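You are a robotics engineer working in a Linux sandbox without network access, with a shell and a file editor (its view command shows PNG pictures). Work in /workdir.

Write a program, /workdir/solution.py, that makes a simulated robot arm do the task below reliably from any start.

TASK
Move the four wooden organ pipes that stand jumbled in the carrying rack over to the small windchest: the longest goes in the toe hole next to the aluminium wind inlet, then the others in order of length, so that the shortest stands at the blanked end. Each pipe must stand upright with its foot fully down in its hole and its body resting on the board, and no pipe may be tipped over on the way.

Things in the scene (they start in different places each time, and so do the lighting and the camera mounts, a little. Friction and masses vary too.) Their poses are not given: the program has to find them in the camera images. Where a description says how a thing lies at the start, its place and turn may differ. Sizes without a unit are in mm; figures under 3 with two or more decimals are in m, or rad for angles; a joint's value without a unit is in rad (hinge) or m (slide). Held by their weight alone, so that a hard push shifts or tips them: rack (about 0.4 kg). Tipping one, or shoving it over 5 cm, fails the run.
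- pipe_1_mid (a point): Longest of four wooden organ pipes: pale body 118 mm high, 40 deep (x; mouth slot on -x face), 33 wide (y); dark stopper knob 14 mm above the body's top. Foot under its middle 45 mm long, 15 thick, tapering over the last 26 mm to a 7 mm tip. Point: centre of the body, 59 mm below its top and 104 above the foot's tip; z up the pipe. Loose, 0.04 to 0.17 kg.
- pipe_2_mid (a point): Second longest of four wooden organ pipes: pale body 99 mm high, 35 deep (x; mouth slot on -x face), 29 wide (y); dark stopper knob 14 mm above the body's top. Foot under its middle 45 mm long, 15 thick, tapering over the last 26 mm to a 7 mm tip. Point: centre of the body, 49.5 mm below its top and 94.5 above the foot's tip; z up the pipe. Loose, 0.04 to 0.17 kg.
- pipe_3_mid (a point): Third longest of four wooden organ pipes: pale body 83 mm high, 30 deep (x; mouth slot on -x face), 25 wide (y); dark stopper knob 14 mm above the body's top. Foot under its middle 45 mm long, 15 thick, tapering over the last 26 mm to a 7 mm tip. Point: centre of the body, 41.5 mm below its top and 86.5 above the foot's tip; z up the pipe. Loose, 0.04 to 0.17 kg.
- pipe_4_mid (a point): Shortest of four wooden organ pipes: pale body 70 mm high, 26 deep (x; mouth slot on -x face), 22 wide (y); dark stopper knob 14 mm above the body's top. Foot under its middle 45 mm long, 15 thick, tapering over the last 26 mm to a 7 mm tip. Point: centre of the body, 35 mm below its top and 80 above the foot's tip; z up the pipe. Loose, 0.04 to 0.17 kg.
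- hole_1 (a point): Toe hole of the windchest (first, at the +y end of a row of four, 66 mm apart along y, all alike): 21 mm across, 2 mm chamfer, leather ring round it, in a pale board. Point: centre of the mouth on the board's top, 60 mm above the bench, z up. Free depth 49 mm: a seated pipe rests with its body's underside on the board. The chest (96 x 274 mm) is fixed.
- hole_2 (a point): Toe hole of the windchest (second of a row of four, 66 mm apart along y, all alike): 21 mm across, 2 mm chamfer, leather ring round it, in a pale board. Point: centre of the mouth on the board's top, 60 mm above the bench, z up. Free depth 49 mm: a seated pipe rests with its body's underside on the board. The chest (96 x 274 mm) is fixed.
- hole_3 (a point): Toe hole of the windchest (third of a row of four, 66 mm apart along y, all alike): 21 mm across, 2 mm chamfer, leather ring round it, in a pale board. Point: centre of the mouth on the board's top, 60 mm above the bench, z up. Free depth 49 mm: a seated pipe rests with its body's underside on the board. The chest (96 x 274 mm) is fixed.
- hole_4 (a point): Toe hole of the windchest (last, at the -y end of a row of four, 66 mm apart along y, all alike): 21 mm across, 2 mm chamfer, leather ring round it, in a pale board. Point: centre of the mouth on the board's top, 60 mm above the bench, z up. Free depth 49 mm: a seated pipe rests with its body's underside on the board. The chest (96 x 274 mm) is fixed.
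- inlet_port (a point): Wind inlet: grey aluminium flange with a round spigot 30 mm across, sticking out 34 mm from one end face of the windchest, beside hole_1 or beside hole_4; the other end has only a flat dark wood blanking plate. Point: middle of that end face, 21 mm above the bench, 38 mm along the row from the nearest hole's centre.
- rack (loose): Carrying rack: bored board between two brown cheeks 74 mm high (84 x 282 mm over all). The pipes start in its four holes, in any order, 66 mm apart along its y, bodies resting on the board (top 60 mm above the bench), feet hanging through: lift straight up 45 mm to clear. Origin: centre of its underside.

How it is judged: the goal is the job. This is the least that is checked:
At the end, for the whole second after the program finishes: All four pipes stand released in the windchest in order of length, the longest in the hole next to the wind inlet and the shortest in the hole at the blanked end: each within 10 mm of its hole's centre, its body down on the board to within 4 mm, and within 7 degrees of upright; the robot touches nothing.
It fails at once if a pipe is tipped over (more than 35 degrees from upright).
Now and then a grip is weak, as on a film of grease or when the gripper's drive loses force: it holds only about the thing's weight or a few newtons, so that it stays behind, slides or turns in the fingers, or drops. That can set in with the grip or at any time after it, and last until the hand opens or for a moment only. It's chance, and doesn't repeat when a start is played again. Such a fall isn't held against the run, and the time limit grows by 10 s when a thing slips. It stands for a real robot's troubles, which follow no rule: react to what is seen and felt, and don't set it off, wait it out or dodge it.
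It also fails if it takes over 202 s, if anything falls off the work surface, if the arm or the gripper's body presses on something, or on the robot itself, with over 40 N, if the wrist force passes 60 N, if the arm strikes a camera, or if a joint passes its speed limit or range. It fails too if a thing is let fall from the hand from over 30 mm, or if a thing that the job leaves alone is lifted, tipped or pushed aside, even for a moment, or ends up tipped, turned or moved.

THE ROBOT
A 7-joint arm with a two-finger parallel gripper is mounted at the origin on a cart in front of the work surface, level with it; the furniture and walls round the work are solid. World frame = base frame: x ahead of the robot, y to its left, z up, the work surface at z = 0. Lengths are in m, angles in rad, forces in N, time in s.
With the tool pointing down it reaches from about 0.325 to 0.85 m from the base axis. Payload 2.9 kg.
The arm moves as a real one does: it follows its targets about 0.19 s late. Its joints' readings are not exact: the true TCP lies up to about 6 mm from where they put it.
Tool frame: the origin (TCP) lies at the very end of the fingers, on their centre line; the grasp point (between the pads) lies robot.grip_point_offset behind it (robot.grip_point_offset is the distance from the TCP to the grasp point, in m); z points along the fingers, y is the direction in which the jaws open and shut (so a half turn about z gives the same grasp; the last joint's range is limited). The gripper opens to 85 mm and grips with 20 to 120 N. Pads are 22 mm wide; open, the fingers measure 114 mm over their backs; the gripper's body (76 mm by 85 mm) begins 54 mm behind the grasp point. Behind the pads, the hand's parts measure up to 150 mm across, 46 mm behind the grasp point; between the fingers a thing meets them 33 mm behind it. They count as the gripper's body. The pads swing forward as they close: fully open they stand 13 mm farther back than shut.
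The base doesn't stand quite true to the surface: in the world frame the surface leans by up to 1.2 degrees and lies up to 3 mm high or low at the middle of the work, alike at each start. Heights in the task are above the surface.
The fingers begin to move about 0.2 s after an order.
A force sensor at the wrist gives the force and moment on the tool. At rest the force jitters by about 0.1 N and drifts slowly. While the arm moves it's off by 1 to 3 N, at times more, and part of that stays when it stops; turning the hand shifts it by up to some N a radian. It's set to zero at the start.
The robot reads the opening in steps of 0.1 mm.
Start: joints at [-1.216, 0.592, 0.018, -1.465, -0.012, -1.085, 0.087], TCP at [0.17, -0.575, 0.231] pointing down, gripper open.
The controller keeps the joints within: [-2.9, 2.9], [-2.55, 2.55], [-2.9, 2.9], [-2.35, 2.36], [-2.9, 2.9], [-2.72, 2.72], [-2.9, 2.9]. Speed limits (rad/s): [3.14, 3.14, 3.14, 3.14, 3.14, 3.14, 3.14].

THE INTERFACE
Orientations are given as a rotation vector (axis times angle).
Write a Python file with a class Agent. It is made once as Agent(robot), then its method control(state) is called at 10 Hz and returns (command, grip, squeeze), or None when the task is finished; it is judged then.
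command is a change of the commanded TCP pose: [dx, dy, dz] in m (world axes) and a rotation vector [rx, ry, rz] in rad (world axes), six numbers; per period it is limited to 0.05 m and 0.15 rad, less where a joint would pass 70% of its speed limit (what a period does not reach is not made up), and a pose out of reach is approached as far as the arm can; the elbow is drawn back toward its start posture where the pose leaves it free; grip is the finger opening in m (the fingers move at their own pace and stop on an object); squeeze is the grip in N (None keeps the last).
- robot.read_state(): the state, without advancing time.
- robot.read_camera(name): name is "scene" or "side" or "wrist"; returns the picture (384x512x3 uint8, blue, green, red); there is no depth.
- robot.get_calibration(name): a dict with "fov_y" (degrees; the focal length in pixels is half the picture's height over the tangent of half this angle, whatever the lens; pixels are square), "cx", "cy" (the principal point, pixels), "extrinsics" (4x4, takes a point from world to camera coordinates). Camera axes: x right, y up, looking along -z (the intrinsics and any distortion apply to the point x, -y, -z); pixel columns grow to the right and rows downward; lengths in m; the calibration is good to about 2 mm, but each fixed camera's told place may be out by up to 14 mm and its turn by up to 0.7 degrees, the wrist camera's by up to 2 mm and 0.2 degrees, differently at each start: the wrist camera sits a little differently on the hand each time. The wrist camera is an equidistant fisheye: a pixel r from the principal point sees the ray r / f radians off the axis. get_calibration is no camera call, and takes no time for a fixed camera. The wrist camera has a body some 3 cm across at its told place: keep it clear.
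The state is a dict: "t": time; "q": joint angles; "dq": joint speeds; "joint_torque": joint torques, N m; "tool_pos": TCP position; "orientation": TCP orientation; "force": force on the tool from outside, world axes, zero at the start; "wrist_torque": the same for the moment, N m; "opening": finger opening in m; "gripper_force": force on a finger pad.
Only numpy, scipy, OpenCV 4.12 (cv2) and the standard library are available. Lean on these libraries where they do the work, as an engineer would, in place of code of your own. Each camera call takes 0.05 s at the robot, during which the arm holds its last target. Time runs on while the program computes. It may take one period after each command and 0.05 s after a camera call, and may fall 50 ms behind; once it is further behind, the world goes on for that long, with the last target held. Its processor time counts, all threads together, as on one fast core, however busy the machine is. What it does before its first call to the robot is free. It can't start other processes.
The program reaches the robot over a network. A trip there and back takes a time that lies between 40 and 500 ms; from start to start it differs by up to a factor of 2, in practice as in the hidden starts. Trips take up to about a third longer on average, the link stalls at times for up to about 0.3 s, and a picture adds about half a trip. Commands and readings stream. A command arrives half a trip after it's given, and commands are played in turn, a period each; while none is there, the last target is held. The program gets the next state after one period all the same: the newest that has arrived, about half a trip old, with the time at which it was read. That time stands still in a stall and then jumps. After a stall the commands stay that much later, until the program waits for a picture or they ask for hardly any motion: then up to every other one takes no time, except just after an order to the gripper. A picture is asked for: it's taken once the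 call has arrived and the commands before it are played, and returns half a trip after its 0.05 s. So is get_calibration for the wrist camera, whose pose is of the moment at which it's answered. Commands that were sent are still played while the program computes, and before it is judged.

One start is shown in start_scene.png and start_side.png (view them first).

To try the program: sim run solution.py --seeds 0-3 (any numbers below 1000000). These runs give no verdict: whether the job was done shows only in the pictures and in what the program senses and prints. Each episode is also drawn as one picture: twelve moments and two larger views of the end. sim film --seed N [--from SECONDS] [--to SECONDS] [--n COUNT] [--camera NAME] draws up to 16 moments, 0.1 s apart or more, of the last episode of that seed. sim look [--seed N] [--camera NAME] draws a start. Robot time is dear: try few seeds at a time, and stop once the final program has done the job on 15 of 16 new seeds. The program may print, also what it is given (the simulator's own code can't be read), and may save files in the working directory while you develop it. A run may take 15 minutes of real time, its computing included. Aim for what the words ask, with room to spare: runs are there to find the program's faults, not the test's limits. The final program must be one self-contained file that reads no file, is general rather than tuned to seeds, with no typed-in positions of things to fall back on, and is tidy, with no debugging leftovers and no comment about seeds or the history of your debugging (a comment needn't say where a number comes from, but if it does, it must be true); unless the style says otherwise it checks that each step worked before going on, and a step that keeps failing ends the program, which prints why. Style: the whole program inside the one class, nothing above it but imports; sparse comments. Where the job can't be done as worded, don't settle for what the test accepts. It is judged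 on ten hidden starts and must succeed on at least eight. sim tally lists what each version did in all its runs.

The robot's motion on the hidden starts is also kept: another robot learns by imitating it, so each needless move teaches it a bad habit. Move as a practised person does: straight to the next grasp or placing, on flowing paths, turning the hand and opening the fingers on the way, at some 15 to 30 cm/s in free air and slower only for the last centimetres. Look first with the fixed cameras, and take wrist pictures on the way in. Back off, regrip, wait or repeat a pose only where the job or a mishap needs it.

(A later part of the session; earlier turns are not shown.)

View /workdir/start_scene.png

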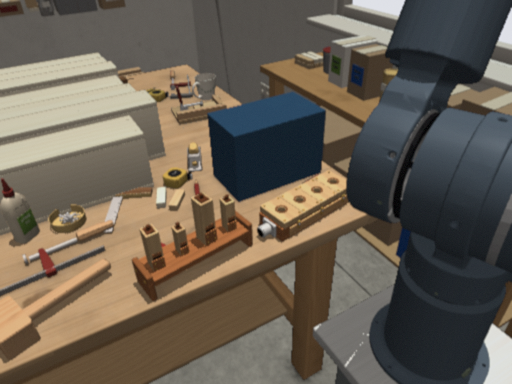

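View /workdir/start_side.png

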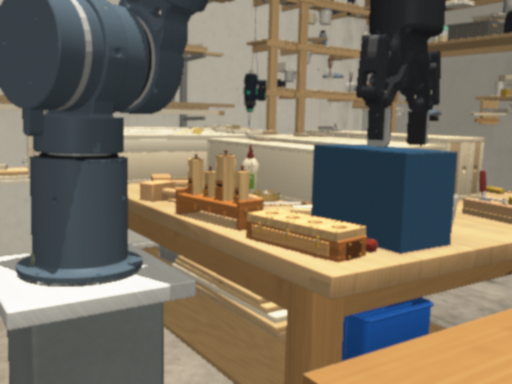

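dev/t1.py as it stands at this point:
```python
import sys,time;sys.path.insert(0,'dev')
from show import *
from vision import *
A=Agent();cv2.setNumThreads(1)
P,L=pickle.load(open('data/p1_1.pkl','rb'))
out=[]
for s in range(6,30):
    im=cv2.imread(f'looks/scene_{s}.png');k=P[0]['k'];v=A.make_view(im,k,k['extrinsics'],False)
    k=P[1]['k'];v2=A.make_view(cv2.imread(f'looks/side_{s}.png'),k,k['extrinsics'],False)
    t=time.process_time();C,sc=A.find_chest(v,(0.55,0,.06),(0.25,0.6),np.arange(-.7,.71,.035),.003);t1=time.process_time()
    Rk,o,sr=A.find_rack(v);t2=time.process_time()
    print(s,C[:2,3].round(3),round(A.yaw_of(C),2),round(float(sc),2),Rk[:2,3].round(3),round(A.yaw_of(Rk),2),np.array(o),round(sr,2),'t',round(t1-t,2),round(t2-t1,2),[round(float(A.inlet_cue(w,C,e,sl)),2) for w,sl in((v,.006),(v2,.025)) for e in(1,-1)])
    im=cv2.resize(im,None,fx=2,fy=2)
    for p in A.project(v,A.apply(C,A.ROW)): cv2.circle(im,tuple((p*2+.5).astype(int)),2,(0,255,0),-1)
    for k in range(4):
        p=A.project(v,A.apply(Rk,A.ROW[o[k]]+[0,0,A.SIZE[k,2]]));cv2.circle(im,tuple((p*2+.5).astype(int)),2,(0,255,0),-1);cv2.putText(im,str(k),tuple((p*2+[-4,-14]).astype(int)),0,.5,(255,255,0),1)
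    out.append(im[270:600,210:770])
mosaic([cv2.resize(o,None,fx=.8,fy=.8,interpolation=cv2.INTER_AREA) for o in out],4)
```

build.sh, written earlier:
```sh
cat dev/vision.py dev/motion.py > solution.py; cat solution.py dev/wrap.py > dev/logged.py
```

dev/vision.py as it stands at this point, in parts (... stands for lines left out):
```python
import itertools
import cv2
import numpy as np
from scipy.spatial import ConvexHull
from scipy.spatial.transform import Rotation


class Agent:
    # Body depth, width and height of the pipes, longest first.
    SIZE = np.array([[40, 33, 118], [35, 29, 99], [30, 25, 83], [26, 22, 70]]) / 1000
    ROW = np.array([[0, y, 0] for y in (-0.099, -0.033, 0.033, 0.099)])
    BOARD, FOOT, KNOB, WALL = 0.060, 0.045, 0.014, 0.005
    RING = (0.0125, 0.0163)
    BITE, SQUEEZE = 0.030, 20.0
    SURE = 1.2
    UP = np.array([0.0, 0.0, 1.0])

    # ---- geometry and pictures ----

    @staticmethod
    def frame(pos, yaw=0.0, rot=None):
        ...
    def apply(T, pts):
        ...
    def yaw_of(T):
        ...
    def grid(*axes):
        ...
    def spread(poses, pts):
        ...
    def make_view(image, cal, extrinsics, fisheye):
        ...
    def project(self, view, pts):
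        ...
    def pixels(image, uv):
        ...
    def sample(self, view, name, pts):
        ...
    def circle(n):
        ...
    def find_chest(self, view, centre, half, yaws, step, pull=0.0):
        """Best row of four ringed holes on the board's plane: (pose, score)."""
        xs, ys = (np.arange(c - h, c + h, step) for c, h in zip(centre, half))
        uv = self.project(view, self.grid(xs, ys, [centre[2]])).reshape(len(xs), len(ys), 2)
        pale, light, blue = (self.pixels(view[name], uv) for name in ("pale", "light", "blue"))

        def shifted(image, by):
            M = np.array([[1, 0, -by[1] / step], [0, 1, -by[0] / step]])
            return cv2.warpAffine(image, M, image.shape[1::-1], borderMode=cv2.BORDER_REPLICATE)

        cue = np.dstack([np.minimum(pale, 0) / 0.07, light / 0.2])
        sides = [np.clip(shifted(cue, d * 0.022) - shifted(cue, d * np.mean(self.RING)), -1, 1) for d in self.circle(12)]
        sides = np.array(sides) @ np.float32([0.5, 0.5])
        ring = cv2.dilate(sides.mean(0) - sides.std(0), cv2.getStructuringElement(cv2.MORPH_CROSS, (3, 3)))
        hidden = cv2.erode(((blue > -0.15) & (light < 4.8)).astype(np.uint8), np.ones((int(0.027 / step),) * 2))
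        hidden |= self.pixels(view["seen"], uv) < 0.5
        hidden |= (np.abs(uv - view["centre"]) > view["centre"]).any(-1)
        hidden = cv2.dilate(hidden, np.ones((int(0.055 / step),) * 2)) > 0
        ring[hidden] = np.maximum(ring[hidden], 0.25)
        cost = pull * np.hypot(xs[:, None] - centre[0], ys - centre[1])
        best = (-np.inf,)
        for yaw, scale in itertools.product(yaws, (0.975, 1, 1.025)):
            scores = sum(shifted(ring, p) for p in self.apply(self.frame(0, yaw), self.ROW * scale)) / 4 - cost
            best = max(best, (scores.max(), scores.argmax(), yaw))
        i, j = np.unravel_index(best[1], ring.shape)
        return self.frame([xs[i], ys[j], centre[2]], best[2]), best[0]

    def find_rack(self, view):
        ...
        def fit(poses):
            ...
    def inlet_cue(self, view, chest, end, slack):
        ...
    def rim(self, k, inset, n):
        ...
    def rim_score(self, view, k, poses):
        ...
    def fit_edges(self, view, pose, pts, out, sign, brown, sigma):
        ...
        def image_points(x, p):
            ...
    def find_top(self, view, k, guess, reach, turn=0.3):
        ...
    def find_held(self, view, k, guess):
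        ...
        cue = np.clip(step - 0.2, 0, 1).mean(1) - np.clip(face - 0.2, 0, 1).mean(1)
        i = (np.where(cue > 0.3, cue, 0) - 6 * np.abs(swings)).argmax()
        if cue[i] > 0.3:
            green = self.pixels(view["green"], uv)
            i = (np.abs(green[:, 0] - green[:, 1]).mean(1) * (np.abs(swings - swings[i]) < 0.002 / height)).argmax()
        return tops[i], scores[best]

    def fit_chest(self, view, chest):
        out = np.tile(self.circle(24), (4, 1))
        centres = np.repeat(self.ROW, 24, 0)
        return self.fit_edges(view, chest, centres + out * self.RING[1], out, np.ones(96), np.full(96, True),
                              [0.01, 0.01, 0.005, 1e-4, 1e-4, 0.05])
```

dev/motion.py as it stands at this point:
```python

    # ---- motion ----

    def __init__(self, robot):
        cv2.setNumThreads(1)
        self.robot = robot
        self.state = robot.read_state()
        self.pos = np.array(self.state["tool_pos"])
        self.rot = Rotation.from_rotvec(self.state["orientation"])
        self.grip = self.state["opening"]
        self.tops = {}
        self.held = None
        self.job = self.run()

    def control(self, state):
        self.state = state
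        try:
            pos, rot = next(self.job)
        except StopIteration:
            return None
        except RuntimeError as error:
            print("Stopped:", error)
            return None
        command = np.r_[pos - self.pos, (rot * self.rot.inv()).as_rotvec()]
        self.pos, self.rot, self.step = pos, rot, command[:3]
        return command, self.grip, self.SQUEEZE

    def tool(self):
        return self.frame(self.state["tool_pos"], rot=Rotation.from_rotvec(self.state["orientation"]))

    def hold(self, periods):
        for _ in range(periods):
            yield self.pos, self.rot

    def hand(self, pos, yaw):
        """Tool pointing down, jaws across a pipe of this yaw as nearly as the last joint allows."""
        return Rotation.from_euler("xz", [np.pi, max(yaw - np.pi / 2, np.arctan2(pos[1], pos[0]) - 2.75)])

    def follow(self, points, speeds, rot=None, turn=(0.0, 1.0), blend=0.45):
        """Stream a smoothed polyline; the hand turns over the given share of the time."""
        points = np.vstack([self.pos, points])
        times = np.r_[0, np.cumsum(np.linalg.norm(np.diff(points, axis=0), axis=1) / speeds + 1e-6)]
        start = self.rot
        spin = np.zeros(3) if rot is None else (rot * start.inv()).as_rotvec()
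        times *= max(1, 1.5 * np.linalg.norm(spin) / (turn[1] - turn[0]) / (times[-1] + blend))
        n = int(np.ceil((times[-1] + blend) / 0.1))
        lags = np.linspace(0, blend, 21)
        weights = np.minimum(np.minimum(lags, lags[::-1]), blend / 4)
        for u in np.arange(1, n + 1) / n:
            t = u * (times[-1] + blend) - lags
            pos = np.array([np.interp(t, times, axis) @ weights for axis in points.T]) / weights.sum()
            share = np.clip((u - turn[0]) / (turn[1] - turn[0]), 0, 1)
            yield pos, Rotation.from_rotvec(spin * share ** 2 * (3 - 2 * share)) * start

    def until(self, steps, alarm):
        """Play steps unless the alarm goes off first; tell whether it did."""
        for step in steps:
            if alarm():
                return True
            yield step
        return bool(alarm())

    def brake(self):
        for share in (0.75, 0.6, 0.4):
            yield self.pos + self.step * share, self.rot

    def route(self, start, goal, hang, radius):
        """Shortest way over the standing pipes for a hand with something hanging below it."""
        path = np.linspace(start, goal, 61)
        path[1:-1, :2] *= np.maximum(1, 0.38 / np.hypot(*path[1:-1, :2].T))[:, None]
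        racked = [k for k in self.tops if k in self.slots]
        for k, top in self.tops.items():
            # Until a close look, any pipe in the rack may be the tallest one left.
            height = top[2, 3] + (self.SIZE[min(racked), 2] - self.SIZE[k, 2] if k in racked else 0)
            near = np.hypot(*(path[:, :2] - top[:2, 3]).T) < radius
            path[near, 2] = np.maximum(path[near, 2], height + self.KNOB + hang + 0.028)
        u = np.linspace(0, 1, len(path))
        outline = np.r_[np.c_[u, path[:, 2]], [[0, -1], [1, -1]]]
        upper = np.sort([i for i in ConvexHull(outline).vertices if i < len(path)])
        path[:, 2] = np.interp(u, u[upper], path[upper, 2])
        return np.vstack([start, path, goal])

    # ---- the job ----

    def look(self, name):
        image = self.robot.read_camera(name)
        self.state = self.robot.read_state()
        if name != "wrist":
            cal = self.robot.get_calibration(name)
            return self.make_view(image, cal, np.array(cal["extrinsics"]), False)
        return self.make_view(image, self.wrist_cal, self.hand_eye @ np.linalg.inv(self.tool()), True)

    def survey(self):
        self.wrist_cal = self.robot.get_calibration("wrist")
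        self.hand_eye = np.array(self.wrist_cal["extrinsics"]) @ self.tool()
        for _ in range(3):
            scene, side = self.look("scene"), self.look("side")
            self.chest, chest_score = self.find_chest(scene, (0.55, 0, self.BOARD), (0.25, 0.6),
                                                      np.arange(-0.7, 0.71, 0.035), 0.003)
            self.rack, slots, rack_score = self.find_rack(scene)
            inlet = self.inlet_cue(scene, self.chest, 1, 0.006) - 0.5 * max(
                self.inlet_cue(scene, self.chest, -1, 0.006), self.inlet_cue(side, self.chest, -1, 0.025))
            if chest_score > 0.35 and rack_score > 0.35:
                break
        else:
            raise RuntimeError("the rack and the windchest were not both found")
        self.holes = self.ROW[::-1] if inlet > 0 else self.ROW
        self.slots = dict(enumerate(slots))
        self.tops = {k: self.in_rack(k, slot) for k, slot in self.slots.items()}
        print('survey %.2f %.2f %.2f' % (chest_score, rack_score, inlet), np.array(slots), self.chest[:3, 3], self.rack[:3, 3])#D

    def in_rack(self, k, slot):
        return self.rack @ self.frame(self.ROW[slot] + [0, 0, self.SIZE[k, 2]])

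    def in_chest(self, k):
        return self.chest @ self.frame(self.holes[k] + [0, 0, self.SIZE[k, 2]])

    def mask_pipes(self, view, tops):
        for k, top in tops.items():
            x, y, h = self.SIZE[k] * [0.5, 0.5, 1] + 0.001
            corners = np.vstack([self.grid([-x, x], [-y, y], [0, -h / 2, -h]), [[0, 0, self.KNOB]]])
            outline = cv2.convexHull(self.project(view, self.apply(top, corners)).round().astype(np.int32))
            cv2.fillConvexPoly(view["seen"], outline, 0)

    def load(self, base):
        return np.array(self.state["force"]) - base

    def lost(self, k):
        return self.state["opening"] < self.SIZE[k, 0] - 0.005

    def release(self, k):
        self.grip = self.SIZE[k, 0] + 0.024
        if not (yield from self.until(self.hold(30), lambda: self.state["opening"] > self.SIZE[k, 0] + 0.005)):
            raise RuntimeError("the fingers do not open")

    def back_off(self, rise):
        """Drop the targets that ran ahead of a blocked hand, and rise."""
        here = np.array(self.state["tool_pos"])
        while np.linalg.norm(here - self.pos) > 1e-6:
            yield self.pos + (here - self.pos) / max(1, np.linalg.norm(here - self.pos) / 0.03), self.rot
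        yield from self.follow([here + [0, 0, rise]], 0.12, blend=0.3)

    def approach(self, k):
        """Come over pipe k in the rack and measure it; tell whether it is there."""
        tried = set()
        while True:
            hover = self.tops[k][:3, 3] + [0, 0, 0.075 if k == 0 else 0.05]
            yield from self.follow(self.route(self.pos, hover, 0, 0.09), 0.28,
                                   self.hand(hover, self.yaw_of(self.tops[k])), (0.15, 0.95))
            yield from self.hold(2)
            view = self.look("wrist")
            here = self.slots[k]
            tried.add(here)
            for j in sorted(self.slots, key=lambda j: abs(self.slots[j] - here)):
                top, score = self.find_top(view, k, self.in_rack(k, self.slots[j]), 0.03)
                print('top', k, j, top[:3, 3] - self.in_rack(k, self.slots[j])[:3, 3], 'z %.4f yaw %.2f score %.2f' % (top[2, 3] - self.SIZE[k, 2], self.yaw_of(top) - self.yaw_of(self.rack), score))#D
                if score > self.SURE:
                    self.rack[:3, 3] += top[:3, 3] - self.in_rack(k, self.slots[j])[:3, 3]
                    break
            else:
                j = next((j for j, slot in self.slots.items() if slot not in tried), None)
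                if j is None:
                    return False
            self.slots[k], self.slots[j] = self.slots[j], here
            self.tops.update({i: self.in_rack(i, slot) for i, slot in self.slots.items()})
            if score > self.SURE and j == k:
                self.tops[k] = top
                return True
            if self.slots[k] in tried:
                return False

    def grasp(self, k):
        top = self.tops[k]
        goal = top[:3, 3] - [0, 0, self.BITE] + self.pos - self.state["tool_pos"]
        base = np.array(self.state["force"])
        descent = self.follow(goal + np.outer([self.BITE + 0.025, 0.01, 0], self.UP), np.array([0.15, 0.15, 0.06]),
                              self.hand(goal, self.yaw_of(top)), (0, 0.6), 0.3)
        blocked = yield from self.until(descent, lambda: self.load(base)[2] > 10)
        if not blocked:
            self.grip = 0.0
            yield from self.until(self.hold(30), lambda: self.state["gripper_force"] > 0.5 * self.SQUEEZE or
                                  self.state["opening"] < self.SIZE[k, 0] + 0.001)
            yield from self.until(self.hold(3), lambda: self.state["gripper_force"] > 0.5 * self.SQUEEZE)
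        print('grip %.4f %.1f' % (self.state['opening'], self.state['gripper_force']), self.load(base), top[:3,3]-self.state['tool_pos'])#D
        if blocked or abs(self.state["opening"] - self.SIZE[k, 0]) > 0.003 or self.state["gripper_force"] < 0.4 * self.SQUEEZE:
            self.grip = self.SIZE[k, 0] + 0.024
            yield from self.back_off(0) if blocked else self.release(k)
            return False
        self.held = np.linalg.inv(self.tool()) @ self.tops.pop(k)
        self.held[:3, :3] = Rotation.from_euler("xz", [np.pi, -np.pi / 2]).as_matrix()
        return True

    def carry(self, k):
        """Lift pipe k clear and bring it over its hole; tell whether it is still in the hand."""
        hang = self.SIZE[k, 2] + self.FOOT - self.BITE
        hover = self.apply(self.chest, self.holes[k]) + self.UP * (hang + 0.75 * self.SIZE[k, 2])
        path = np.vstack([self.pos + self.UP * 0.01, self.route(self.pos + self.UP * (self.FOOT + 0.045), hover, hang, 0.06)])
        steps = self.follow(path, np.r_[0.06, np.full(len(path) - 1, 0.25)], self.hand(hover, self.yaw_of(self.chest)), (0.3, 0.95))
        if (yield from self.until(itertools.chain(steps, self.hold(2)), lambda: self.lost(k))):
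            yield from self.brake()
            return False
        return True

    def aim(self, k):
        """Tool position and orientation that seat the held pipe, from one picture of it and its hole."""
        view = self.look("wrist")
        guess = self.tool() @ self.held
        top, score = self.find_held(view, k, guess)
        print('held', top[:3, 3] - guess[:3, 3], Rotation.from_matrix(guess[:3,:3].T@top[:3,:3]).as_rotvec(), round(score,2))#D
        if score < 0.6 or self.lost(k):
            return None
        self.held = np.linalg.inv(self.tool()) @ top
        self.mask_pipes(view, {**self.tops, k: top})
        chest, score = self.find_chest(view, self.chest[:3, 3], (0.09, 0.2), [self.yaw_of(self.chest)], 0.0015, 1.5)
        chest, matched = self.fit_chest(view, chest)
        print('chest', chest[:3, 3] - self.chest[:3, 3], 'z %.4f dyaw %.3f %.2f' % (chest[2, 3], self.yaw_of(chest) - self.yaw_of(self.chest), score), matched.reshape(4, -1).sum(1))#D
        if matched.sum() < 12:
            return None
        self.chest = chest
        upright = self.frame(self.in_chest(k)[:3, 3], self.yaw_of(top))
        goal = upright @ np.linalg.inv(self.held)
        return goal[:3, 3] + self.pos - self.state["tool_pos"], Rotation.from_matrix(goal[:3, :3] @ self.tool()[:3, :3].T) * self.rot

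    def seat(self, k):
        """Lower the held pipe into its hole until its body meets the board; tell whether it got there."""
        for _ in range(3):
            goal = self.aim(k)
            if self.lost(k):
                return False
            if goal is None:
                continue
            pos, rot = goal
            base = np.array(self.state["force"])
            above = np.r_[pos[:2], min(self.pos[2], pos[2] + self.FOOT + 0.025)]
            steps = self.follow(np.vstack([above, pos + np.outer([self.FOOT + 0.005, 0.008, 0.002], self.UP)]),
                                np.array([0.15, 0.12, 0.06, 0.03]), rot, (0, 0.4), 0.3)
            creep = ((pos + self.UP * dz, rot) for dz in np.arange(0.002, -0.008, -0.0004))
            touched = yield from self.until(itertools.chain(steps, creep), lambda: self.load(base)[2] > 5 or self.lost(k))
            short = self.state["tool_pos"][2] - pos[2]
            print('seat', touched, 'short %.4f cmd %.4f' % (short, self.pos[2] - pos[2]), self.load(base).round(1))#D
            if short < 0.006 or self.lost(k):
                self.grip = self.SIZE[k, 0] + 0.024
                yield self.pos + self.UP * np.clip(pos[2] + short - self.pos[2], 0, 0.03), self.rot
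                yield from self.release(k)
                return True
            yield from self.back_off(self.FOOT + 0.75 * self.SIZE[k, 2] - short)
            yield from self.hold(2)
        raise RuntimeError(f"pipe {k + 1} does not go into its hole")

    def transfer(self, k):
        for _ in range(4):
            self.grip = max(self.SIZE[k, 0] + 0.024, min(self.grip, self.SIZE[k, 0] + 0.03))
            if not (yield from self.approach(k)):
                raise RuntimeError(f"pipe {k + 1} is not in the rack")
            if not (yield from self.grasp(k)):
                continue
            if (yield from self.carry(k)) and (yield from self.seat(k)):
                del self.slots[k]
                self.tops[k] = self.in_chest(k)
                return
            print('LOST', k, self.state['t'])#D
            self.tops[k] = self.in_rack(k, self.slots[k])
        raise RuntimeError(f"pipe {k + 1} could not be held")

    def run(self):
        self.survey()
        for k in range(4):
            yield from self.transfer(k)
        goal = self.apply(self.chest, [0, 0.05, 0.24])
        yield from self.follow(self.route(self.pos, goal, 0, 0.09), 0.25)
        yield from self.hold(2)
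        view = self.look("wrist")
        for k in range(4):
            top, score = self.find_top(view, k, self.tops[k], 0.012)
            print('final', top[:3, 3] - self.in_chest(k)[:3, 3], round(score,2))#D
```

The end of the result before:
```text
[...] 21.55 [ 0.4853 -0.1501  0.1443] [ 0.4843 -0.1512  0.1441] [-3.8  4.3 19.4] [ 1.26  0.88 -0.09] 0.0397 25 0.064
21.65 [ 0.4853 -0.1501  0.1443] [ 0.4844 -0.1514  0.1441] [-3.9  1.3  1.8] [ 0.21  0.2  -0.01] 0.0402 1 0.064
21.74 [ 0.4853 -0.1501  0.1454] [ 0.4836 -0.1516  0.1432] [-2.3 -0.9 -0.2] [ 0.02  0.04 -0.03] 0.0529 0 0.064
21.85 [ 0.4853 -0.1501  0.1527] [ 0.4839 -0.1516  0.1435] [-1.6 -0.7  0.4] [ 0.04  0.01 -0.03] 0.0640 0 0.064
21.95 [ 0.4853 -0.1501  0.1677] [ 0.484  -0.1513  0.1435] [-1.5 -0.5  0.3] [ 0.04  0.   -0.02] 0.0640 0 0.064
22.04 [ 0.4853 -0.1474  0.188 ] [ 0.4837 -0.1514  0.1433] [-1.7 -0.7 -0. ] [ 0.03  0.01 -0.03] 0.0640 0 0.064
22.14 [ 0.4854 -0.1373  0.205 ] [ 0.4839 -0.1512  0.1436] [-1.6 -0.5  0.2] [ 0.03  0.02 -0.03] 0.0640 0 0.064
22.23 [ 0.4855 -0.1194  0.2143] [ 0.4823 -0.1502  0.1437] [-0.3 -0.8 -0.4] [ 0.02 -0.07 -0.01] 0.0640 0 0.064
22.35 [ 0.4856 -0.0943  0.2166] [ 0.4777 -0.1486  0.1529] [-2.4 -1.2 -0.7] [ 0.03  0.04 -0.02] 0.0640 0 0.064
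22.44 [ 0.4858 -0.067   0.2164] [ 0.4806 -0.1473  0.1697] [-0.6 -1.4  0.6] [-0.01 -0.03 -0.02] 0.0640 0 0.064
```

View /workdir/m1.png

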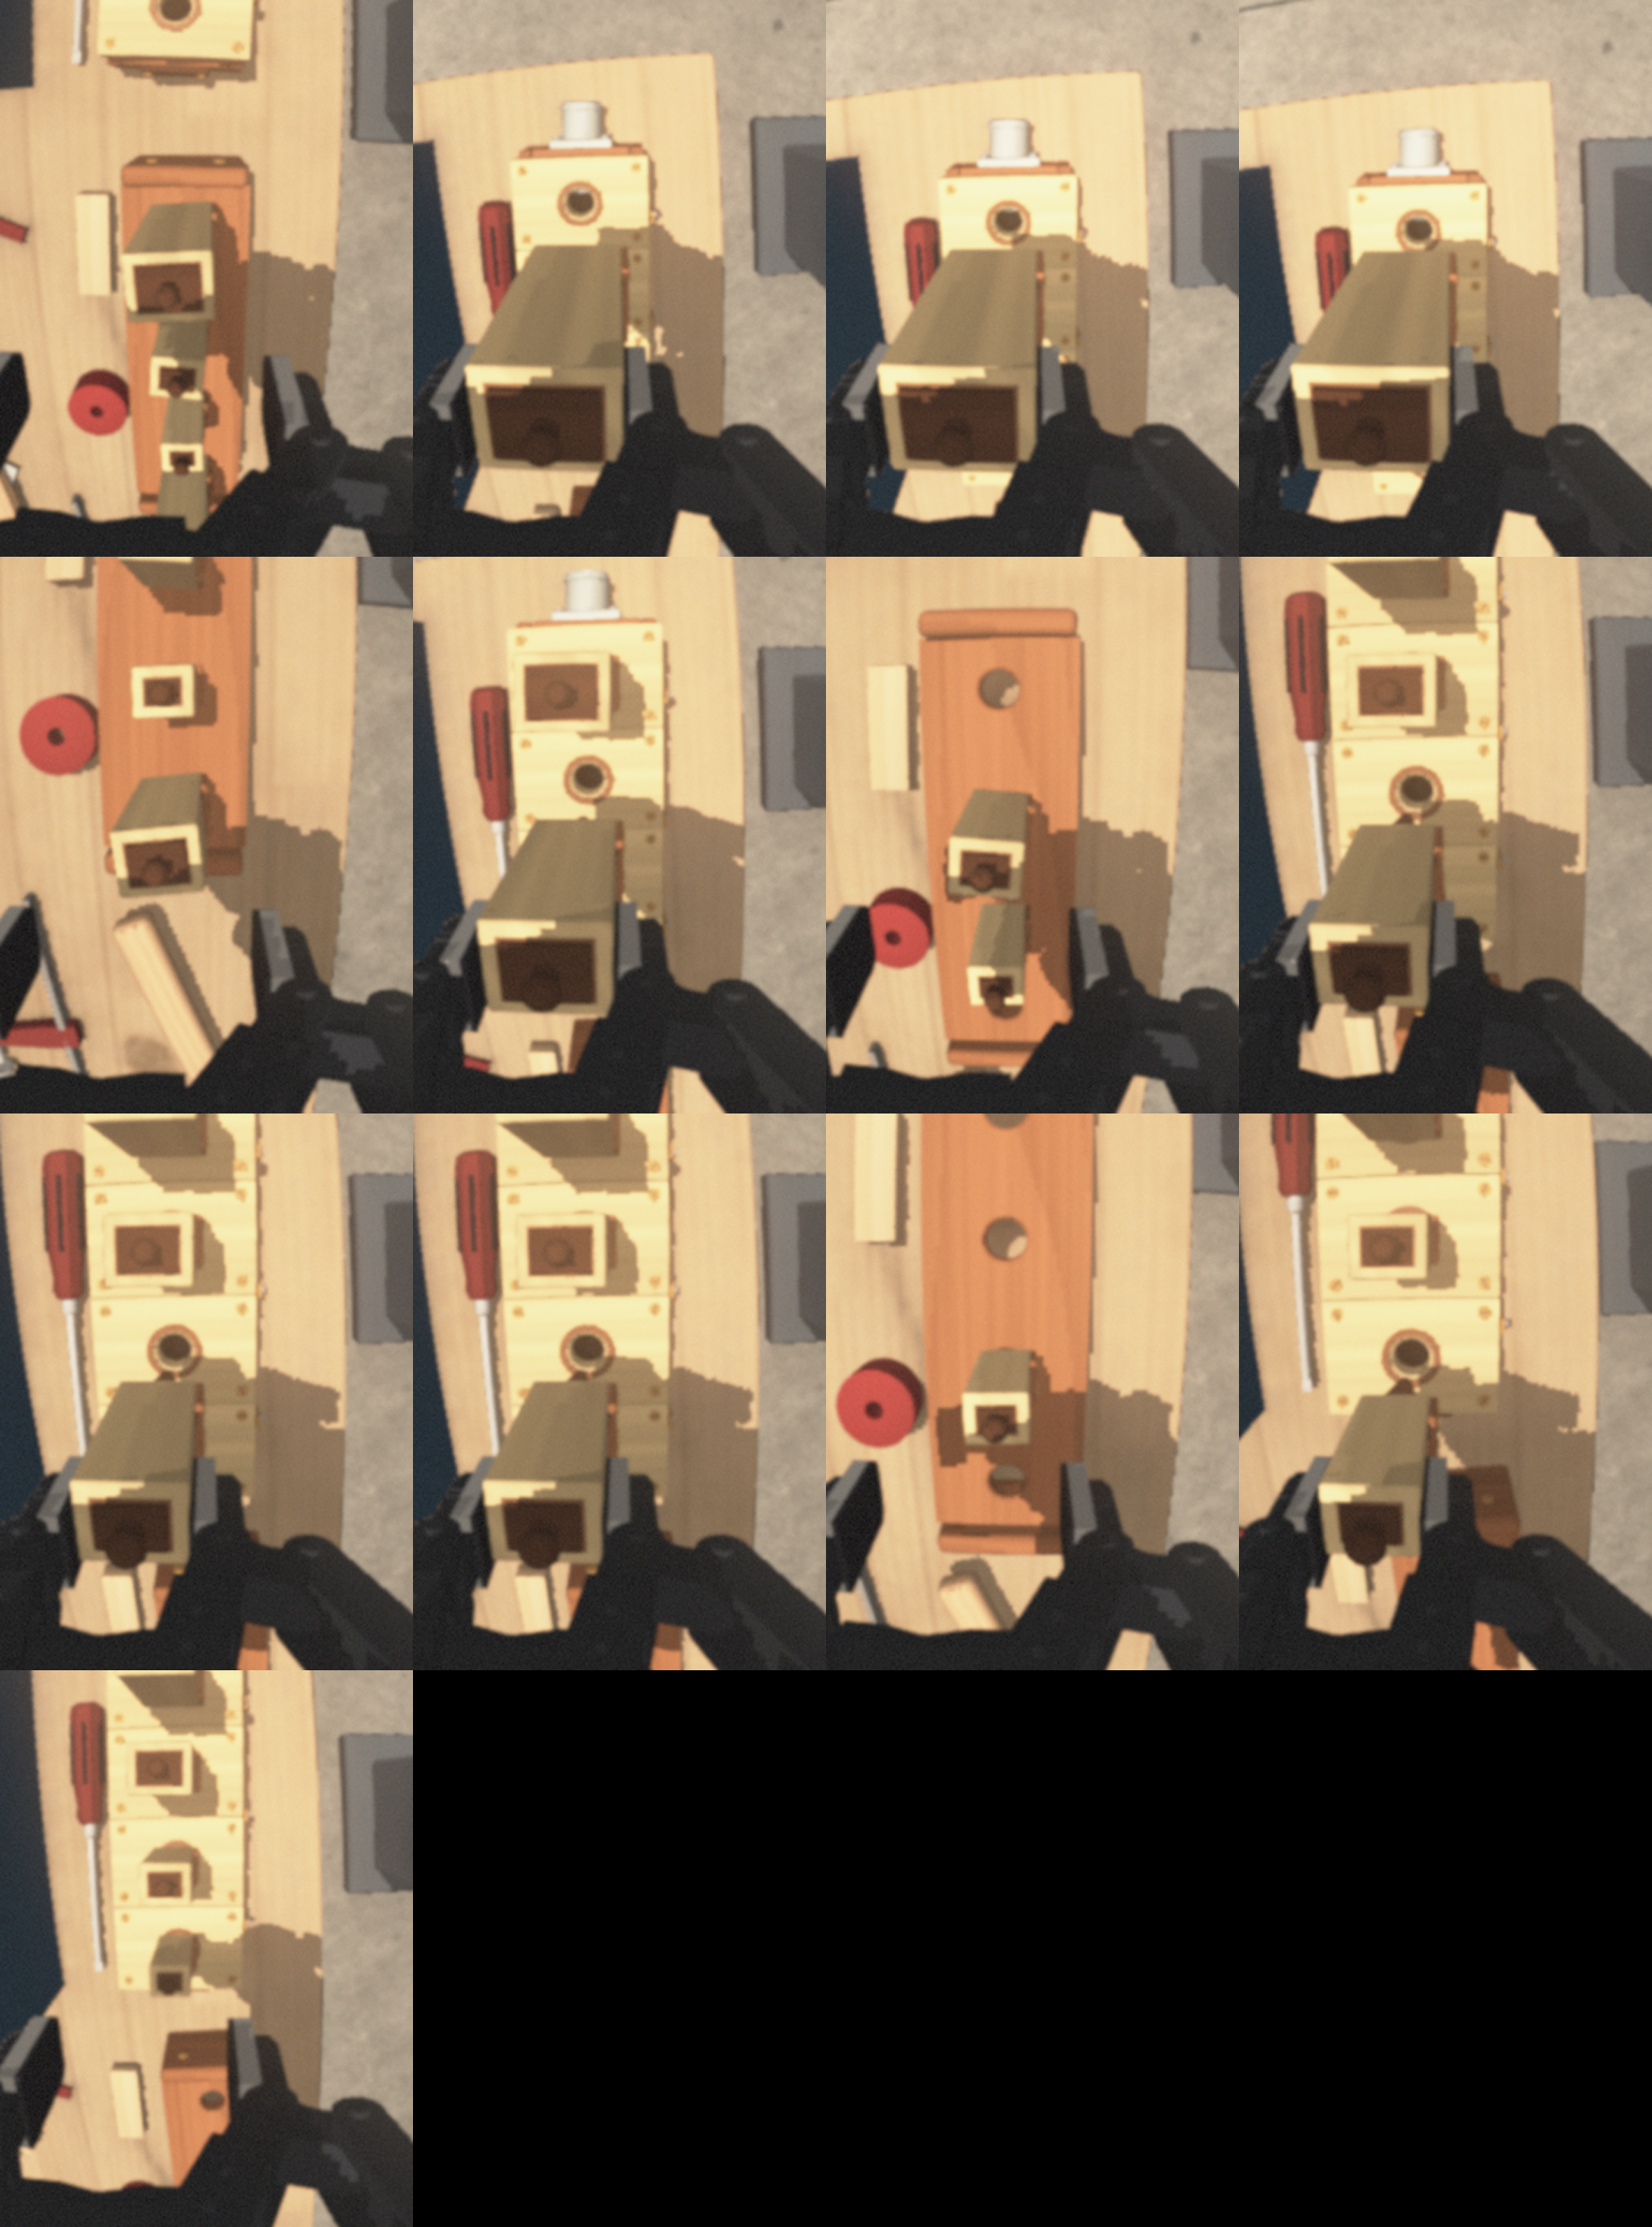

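```bash
cd /workdir; python3 - <<'E'
s=open('dev/vision.py').read()
a=s.index('        cue = np.dstack'); b=s.index('        cost = pull')
s=s[:a]+'''        grey = ((blue > -0.15) & (light < 4.8)).astype(np.uint8)
        grey = cv2.dilate(cv2.erode(grey, np.ones((int(0.027 / step),) * 2)), np.ones((int(0.033 / step),) * 2))
        seen = (grey == 0) & (self.pixels(view["seen"], uv) > 0.99) & (np.abs(uv - view["centre"]) < view["centre"]).all(-1)
        cue = np.dstack([np.minimum(pale, 0) / 0.07, light / 0.2, seen]).astype(np.float32)
        count, total, square = 1e-3, 0, 0
        for d in self.circle(12):
            board, leather = shifted(cue, d * 0.021), shifted(cue, d * (self.RING - 0.002))
            side = np.clip(board - leather, -1, 1) @ np.float32([0.5, 0.5, 0])
            weight = board[..., 2] * leather[..., 2]
            count, total, square = count + weight, total + weight * side, square + weight * side ** 2
        # A ring must stand out evenly all round; its hidden parts get a neutral score.
        ring = (total - np.sqrt(np.maximum(square * count - total ** 2, 0)) + 0.25 * (12 - count)) / 12
        if not view["fisheye"]:
            ring = cv2.dilate(ring, cv2.getStructuringElement(cv2.MORPH_CROSS, (3, 3)))
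'''+s[b:]
s=s.replace('RING = (0.0125, 0.0163)','RING = 0.0163')
s=s.replace('itertools.product(yaws, (0.975, 1, 1.025))','itertools.product(yaws, (0.975, 1, 1.025))')
a=s.index('    def fit_chest')
s=s[:a]+'''    def fit_rings(self, view, chest, centres, sigma):
        out = np.tile(self.circle(32), (len(centres), 1))
        pts = np.repeat(centres, 32, 0) + out * self.RING
        chest, matched = self.fit_edges(view, chest, pts, out, np.ones(len(pts)), np.full(len(pts), True), sigma)
        return chest, matched.reshape(-1, 32).sum(1)
'''
open('dev/vision.py','w').write(s)
s=open('dev/motion.py').read()
a=s.index('    def carry('); b=s.index('    def transfer(')
s=s[:a]+'''    def bring(self, k, steps):
        """Play steps with pipe k in the hand and let the arm settle; tell whether it is still held."""
        if (yield from self.until(itertools.chain(steps, self.hold(2)), lambda: self.lost(k))):
            yield from self.brake()
            return False
        return True

    def seated(self, k):
        """Tool position and orientation at which the held pipe stands in its hole."""
        turn = self.hand(self.in_chest(k)[:3, 3], self.yaw_of(self.chest))
        top = self.frame(0, rot=turn) @ self.held
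        goal = self.frame(self.in_chest(k)[:3, 3], self.yaw_of(top)) @ np.linalg.inv(self.held)
        return goal[:3, 3] + self.slack, Rotation.from_matrix(goal[:3, :3])

    def carry(self, k):
        """Lift pipe k clear and bring its tip just over its hole; tell whether it is still held."""
        hang = self.SIZE[k, 2] + self.FOOT - self.BITE
        pos, rot = self.seated(k)
        hover = pos + self.UP * (self.FOOT + (self.HOVER if self.found else 0.1))
        path = self.route(self.pos + self.UP * (self.FOOT + 0.045), hover + self.UP * 0.04 * bool(self.found), hang, 0.06)
        path = np.vstack([self.pos + self.UP * 0.01, path, hover])
        if not (yield from self.bring(k, self.follow(path, np.r_[0.06, np.full(len(path) - 2, 0.25), 0.12], rot, (0.25, 0.85)))):
            return False
        if self.found:
            return True
        if not self.aim(k, 0.2):
            return False
        pos, rot = self.seated(k)
        path = pos + np.outer([self.FOOT + 0.045, self.FOOT + self.HOVER], self.UP)
        return (yield from self.bring(k, self.follow(path, np.array([0.15, 0.12]), rot, (0, 0.7), 0.3)))

    def aim(self, k, reach):
        """Measure the held pipe and its hole in one picture; tell whether the pipe is still held."""
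        for _ in range(3):
            view = self.look("wrist")
            guess = self.tool() @ self.held
            top, score = self.find_held(view, k, guess)
            print('held', top[:3, 3] - guess[:3, 3], Rotation.from_matrix(guess[:3,:3].T@top[:3,:3]).as_rotvec(), round(score,2))#D
            if self.lost(k):
                return False
            self.mask_pipes(view, {**self.tops, k: top})
            yaw = self.yaw_of(self.chest)
            chest, s = self.find_chest(view, self.chest[:3, 3], (0.04 + reach / 4, 0.13 + reach / 2), [yaw], 0.0015, 0.3 / reach)
            chest, counts = self.fit_rings(view, chest, self.holes, [0.01, 0.01, 0.003, 1e-4, 1e-4, 0.03])
            print('chest', chest[:3, 3] - self.chest[:3, 3], 'z %.4f dyaw %.3f %.2f' % (chest[2, 3], self.yaw_of(chest) - self.yaw_of(self.chest), s), counts)#D
            if score > 0.6 and counts.sum() >= 7:
                break
        else:
            raise RuntimeError(f"pipe {k + 1} and its hole cannot be made out")
        if (counts > 12).sum() < 2 or self.sounded:
            chest[2, 3] = self.chest[2, 3]
        own, count = self.fit_rings(view, chest, self.holes[k:k + 1], [0.003, 0.003, 1e-5, 1e-5, 1e-5, 1e-5])
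        hole = self.apply(own if count[0] >= 7 else chest, self.holes[k])
        self.found[k] = hole
        yaw = self.yaw_of(chest)
        if k > 0 and (counts > 12).sum() < 2:
            dx, dy, _ = (hole - self.found[0]) * np.sign(self.holes[k, 1] - self.holes[0, 1])
            yaw = np.arctan2(-dx, dy)
        self.chest = self.frame(hole, yaw) @ self.frame(-self.holes[k])
        self.held = np.linalg.inv(self.tool()) @ top
        self.slack = self.pos - self.state["tool_pos"]
        print('   hole', hole, count, 'slack', self.slack, 'move', self.seated(k)[0] - self.pos)#D
        return True

    def seat(self, k):
        """Lower the held pipe until its body meets the board, and let go; tell whether it is in its hole."""
        for _ in range(3):
            if not self.aim(k, 0.03):
                return False
            pos, rot = self.seated(k)
            base, tq = np.array(self.state["force"]), self.state["wrist_torque"]
            doubt = 0.003 if self.sounded else 0.005
            heights = [min(self.pos[2] - pos[2], self.FOOT + 0.005), 0.024, 0.008, doubt]
            steps = self.follow(pos + np.outer(heights, self.UP), np.array([0.03, 0.05, 0.035, 0.025]), rot, (0, 0.4), 0.3)
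            creep = ((pos + self.UP * dz, rot) for dz in np.arange(doubt, -0.01, -0.0005))
            touched = yield from self.until(itertools.chain(steps, creep), lambda: self.load(base)[2] > 4.5 or self.lost(k))
            short = self.state["tool_pos"][2] + self.slack[2] - pos[2]
            print('seat', touched, 'short %.4f cmd %.4f' % (short, self.pos[2] - pos[2]), self.load(base).round(1), (self.state["wrist_torque"]-tq).round(2), 'track', self.state["tool_pos"] + self.slack - pos, 't', self.state['t'])#D
            if short < 0.008 or self.lost(k):
                if touched and not self.lost(k):
                    self.chest[2, 3] += short * (0.5 if self.sounded else 1)
                    self.sounded = True
                self.grip = self.SIZE[k, 0] + 0.024
                yield self.pos + self.UP * np.clip(pos[2] + short - self.pos[2], 0, 0.03), self.rot
                yield from self.release(k)
                return True
            yield from self.back_off(max(self.FOOT + self.HOVER - short, 0.01))
            yield from self.hold(2)
        raise RuntimeError(f"pipe {k + 1} does not go into its hole")

'''+s[b:]
s=s.replace('''        self.held = None
''','''        self.held = None
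        self.found = {}
        self.sounded = False
        self.slack = np.zeros(3)
''')
s=s.replace('''        self.held[:3, :3] = Rotation.from_euler("xz", [np.pi, -np.pi / 2]).as_matrix()
''','''        self.held[:3, :3] = Rotation.from_euler("xz", [np.pi, -np.pi / 2]).as_matrix()
        self.held[1, 3] = 0
''')
s=s.replace('''                    self.rack[:3, 3] += top[:3, 3] - self.in_rack(k, self.slots[j])[:3, 3]
''','''                    self.rack[:3, 3] += top[:3, 3] - self.in_rack(k, self.slots[j])[:3, 3]
                    if not self.found:
                        self.chest[2, 3] = self.rack[2, 3]
''')
open('dev/motion.py','w').write(s)
E
sed -i 's/^    SURE = 1.2/    SURE, HOVER = 1.2, 0.012/' dev/vision.py; sh dev/build.sh; python3 dev/t1.py | cut -c1-75; sim run dev/logged.py --seeds 1,4
```

```text
6 [0.471 0.306] -0.07 0.89 [ 0.452 -0.044] -0.12 [2 1 3 0] 0.7 t 0.35 0.04 
7 [ 0.435 -0.021] 0.18 0.82 [0.502 0.306] -0.07 [2 1 3 0] 0.69 t 0.24 0.04 
8 [0.468 0.282] -0.1 0.87 [ 0.456 -0.048] -0.02 [2 0 3 1] 0.58 t 0.4 0.04 [
9 [ 0.48  -0.039] 0.28 0.85 [0.484 0.332] 0.28 [1 2 3 0] 0.85 t 0.26 0.04 [
10 [0.504 0.276] 0.14 0.77 [ 0.474 -0.066] 0.05 [3 0 1 2] 0.73 t 0.25 0.04 
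11 [0.519 0.282] -0.28 0.91 [ 0.466 -0.048] -0.12 [0 3 1 2] 0.79 t 0.29 0.0
12 [ 0.498 -0.042] -0.17 0.91 [0.518 0.316] -0.5 [0 2 3 1] 0.9 t 0.25 0.05 
13 [ 0.495 -0.033] -0.31 0.74 [0.49  0.336] -0.15 [3 2 0 1] 0.92 t 0.22 0.0
14 [ 0.441 -0.054] 0.11 0.54 [0.446 0.292] 0.15 [1 2 3 0] 0.71 t 0.25 0.04 
15 [0.519 0.288] -0.14 0.96 [ 0.464 -0.046] -0.12 [0 2 1 3] 0.7 t 0.27 0.04
16 [ 0.471 -0.03 ] 0.21 0.97 [0.526 0.308] -0.25 [0 3 2 1] 0.87 t 0.4 0.05 
17 [0.477 0.303] 0.04 0.95 [ 0.472 -0.04 ] 0.18 [3 0 2 1] 0.9 t 0.29 0.06 [
18 [ 0.444 -0.06 ] 0.07 0.8 [0.476 0.26 ] -0.35 [1 0 3 2] 0.72 t 0.23 0.08 
19 [ 0.474 -0.03 ] 0.0 0.79 [0.47  0.302] -0.17 [1 3 0 2] 0.85 t 0.31 0.04 
20 [ 0.456 -0.084] 0.28 0.62 [0.504 0.226] 0.2 [0 2 3 1] 0.92 t 0.21 0.05 [
21 [0.483 0.294] -0.24 0.99 [ 0.47 -0.04] -0.22 [1 0 2 3] 0.75 t 0.24 0.06 
22 [ 0.45  -0.081] 0.18 0.82 [0.458 0.304] 0.1 [0 2 1 3] 0.8 t 0.32 0.05 [0
23 [0.585 0.306] -0.21 0.69 [ 0.466 -0.008] 0.03 [0 1 2 3] 0.88 t 0.26 0.06
24 [0.459 0.003] -0.24 0.97 [0.428 0.346] -0.07 [1 3 2 0] 0.8 t 0.28 0.05 [
25 [0.444 0.258] 0.11 0.92 [ 0.414 -0.062] -0.22 [1 0 3 2] 0.64 t 0.27 0.04
26 [0.504 0.33 ] -0.17 0.85 [ 0.458 -0.008] -0.02 [0 1 2 3] 0.74 t 0.26 0.0
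27 [ 0.498 -0.078] -0.21 0.93 [0.488 0.296] 0.2 [1 2 0 3] 0.89 t 0.23 0.04 
28 [0.462 0.327] 0.32 0.86 [0.476 0.004] -0.12 [3 2 1 0] 0.78 t 0.24 0.04 [
29 [0.438 0.339] -0.03 0.87 [0.458 0.004] -0.05 [1 3 0 2] 0.69 t 0.33 0.06 
seed 1: ran (57.19 s, 1.64 s of it while the program computed)
  peaks (forces smoothed over 0.04 s; joint_speed as a share of its limit): {'wrist_N': 29.14, 'joint_speed': 0.29}
  printed:
    survey 0.81 0.91 -0.50 [0 3 1 2] [ 0.483 -0.045  0.06 ] [0.492 0.286 0.06 ]
    data/run_005.pkl
    top 0 0 [-0.0037  0.0041 -0.0013] z 0.0587 yaw 0.05 score 1.80
    grip 0.0397 22.9 [1.3617 0.0209 4.9194] [0.0009 0.0028 0.0305]
    held [-0.0008 -0.0027 -0.0007] [ 0.018  -0.     -0.0012] 1.0
    chest [ 0.0067 -0.0074 -0.0005] z 0.0582 dyaw 0.001 0.42 [32  0  0  0]
       hole [ 0.4828 -0.1513  0.0587] [32] slack [ 0.0021  0.0006 -0.0007] move [ 0.0096 -0.0047 -0.1449]
    held [0.     0.0001 0.    ] [0.     0.     0.0006] 1.0
    chest [-0.002  -0.0001  0.0002] z 0.0589 dyaw 0.019 0.33 [13  0  0  8]
       hole [ 0.4827 -0.1515  0.0587] [13] slack [ 0.0011  0.001  -0.0009] move [-0.0012  0.0001 -0.0572]
    seat True short -0.0024 cmd -0.0040 [-0.   3.7  6.3] [ 1.06  0.2  -0.02] track [-0.0001  0.0004 -0.0024] t 16.3167
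    top 1 1 [-0.001  -0.0021  0.0017] z 0.0604 yaw 0.10 score 1.80
    grip 0.0347 24.4 [-0.9302  0.1592  5.6261] [-0.0013 -0.0002  0.0299]
    LOST 1 22.8583
    top 1 1 [-0.0028 -0.0007 -0.0011] z 0.0592 yaw 0.10 score 1.84
    grip 0.0347 24.4 [ 0.6264  0.9411 -0.7263] [ 0.0009 -0.0015  0.0313]
    held [-0.0003  0.0026 -0.0012] [-0.021  -0.      0.0014] 0.99
    chest [-0.0001  0.0005 -0.0001] z 0.0562 dyaw -0.000 0.35 [ 0 17  0  0]
       hole [ 0.4859 -0.0851  0.0563] [17] slack [ 0.0012 -0.0001 -0.0007] move [ 0.0003 -0.0026 -0.0557]
    seat True short -0.0001 cmd -0.0020 [-1.7  1.3 10.6] [ 0.28  0.57 -0.03] track [-0.0001 -0.0002 -0.0001] t 32.6667
    top 2 2 [-0.0006 -0.0046 -0.0023] z 0.0569 yaw -0.07 score 1.89
    grip 0.0297 15.6 [-0.6911  0.5403  7.4525] [ 0.     -0.0022  0.0298]
    held [-0.0006 -0.0028  0.0007] [ 0.018  -0.     -0.0003] 0.94
    chest [-0.0002 -0.0001  0.0001] z 0.0564 dyaw 0.000 0.35 [ 0  0 17  0]
       hole [ 0.4889 -0.0193  0.0563] [17] slack [ 0.0011  0.0006 -0.0009] move [ 0.0003  0.0028 -0.058 ]
    seat True short 0.0003 cmd -0.0015 [-1.6  0.6 10.4] [ 0.17  0.54 -0.01] track [-0.0001  0.0001  0.0003] t 43.0833
    top 3 3 [-0.0066 -0.0049  0.0019] z 0.0588 yaw 0.05 score 1.83
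    grip 0.0257 21.5 [-2.3916 -1.1168  9.0896] [ 0.0001 -0.0024  0.0299]
    held [-0.0002 -0.0014 -0.0019] [ 0.021  -0.     -0.0026] 0.88
    chest [-0.0013  0.0009  0.0008] z 0.0572 dyaw -0.013 0.36 [ 0  0  2 20]
       hole [0.4921 0.0476 0.0564] [20] slack [ 0.0011  0.0008 -0.0009] move [ 0.0003  0.0021 -0.0552]
    seat True short -0.0005 cmd -0.0020 [-1.1  0.6  5.1] [ 0.1   0.25 -0.01] track [-0.0001  0.0003 -0.0005] t 53.4667
    final [ 0.0015 -0.0015 -0.0014] 1.8
    final [ 0.0024 -0.0039  0.0004] 1.7
    final [ 0.0018 -0.0034  0.0006] 1.75
    final [ 0.0015 -0.0018  0.0018] 1.35
seed 4: ran (53.6 s, 1.48 s of it while the program computed)
  peaks (forces smoothed over 0.04 s; joint_speed as a share of its limit): {'wrist_N': 23.64, 'joint_speed': 0.29}
  printed:
    survey 0.99 0.88 -0.50 [1 3 2 0] [0.477 0.306 0.06 ] [ 0.43  -0.044  0.06 ]
    data/run_006.pkl
    top 0 0 [-0.      0.0041 -0.0028] z 0.0572 yaw 0.03 score 1.64
    grip 0.0397 24.8 [0.6186 0.3009 6.5978] [0.0011 0.0012 0.0298]
    held [-0.0022 -0.0014 -0.0018] [0.018  0.     0.0001] 1.0
    chest [0.0035 0.0032 0.0001] z 0.0573 dyaw -0.000 0.39 [28  0  0  0]
       hole [0.4599 0.2125 0.0572] [26] slack [ 0.002   0.0003 -0.0008] move [ 0.0076  0.0045 -0.144 ]
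    held [-0.0001 -0.0001  0.0001] [-0.003   0.      0.0013] 1.0
    chest [-0.0036 -0.0019  0.001 ] z 0.0582 dyaw 0.015 0.20 [15  0  0  4]
       hole [0.4578 0.2104 0.0572] [15] slack [ 0.0006  0.0007 -0.0013] move [-0.0034 -0.0014 -0.0575]
    seat True short -0.0008 cmd -0.0025 [-0.5  1.6  7.3] [ 0.63  0.18 -0.  ] track [-0.0002  0.0004 -0.0008] t 15.1667
    top 1 1 [-0.0018 -0.0044  0.0012] z 0.0584 yaw -0.02 score 1.62
    grip 0.0347 23.6 [-0.2262 -0.0922  6.4871] [-0.0003  0.0019  0.0299]
    held [-0.0016  0.0026 -0.0016] [ 0.012  -0.     -0.0026] 0.91
    chest [ 0.0002 -0.001   0.0002] z 0.0566 dyaw 0.000 0.35 [ 0 19  0  0]
       hole [0.4709 0.2742 0.0565] [19] slack [ 0.0009 -0.     -0.0013] move [ 0.0021 -0.0047 -0.0553]
    seat True short 0.0009 cmd -0.0010 [-0.5 -1.6  8.8] [-0.3   0.14  0.03] track [ 0.0007 -0.0012  0.0009] t 25.325
    top 2 2 [-0.0029  0.0019 -0.0021] z 0.0562 yaw -0.05 score 1.67
    grip 0.0297 24.3 [-0.6413 -0.0801  8.0564] [0.0003 0.0024 0.0311]
    held [-0.0015  0.0014 -0.0012] [ 0.024  -0.     -0.0017] 0.88
    chest [-0.0008 -0.0009  0.0004] z 0.0574 dyaw 0.000 0.37 [ 0  0 22  0]
       hole [0.4834 0.3381 0.0569] [22] slack [ 0.0011 -0.0003 -0.0012] move [ 0.0008 -0.0031 -0.0556]
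    seat True short -0.0009 cmd -0.0035 [-2.5  0.6  9.6] [0.28 0.72 0.03] track [ 0.0003 -0.001  -0.0009] t 36.85
    top 3 3 [-0.0034 -0.0002 -0.0027] z 0.0535 yaw 0.09 score 1.62
    grip 0.0257 22.6 [-0.8609 -0.583  10.3109] [-0.0011  0.0015  0.0301]
    held [-0.0011  0.0013 -0.0022] [ 0.003  -0.     -0.0035] 0.88
    chest [-0.     -0.0001  0.0019] z 0.0583 dyaw 0.008 0.37 [ 0  0  2 20]
       hole [0.4957 0.4034 0.0565] [19] slack [ 0.0012 -0.0004 -0.0013] move [ 0.0006 -0.001  -0.0549]
    seat True short -0.0002 cmd -0.0020 [-0.4 -0.2  5.2] [-0.03  0.19  0.  ] track [ 0.0005 -0.0011 -0.0002] t 49.7333
    final [ 0.0019  0.0008 -0.0011] 1.81
    final [ 0.0037 -0.0022  0.0011] 1.62
    final [ 0.0029 -0.0036  0.0023] 1.53
    final [ 0.0033 -0.0019 -0.0009] 1.66
seed 1 drawn, picture: /workdir/pics/film_11_1.png
seed 4 drawn, picture: /workdir/pics/film_11_4.png
2 run
```

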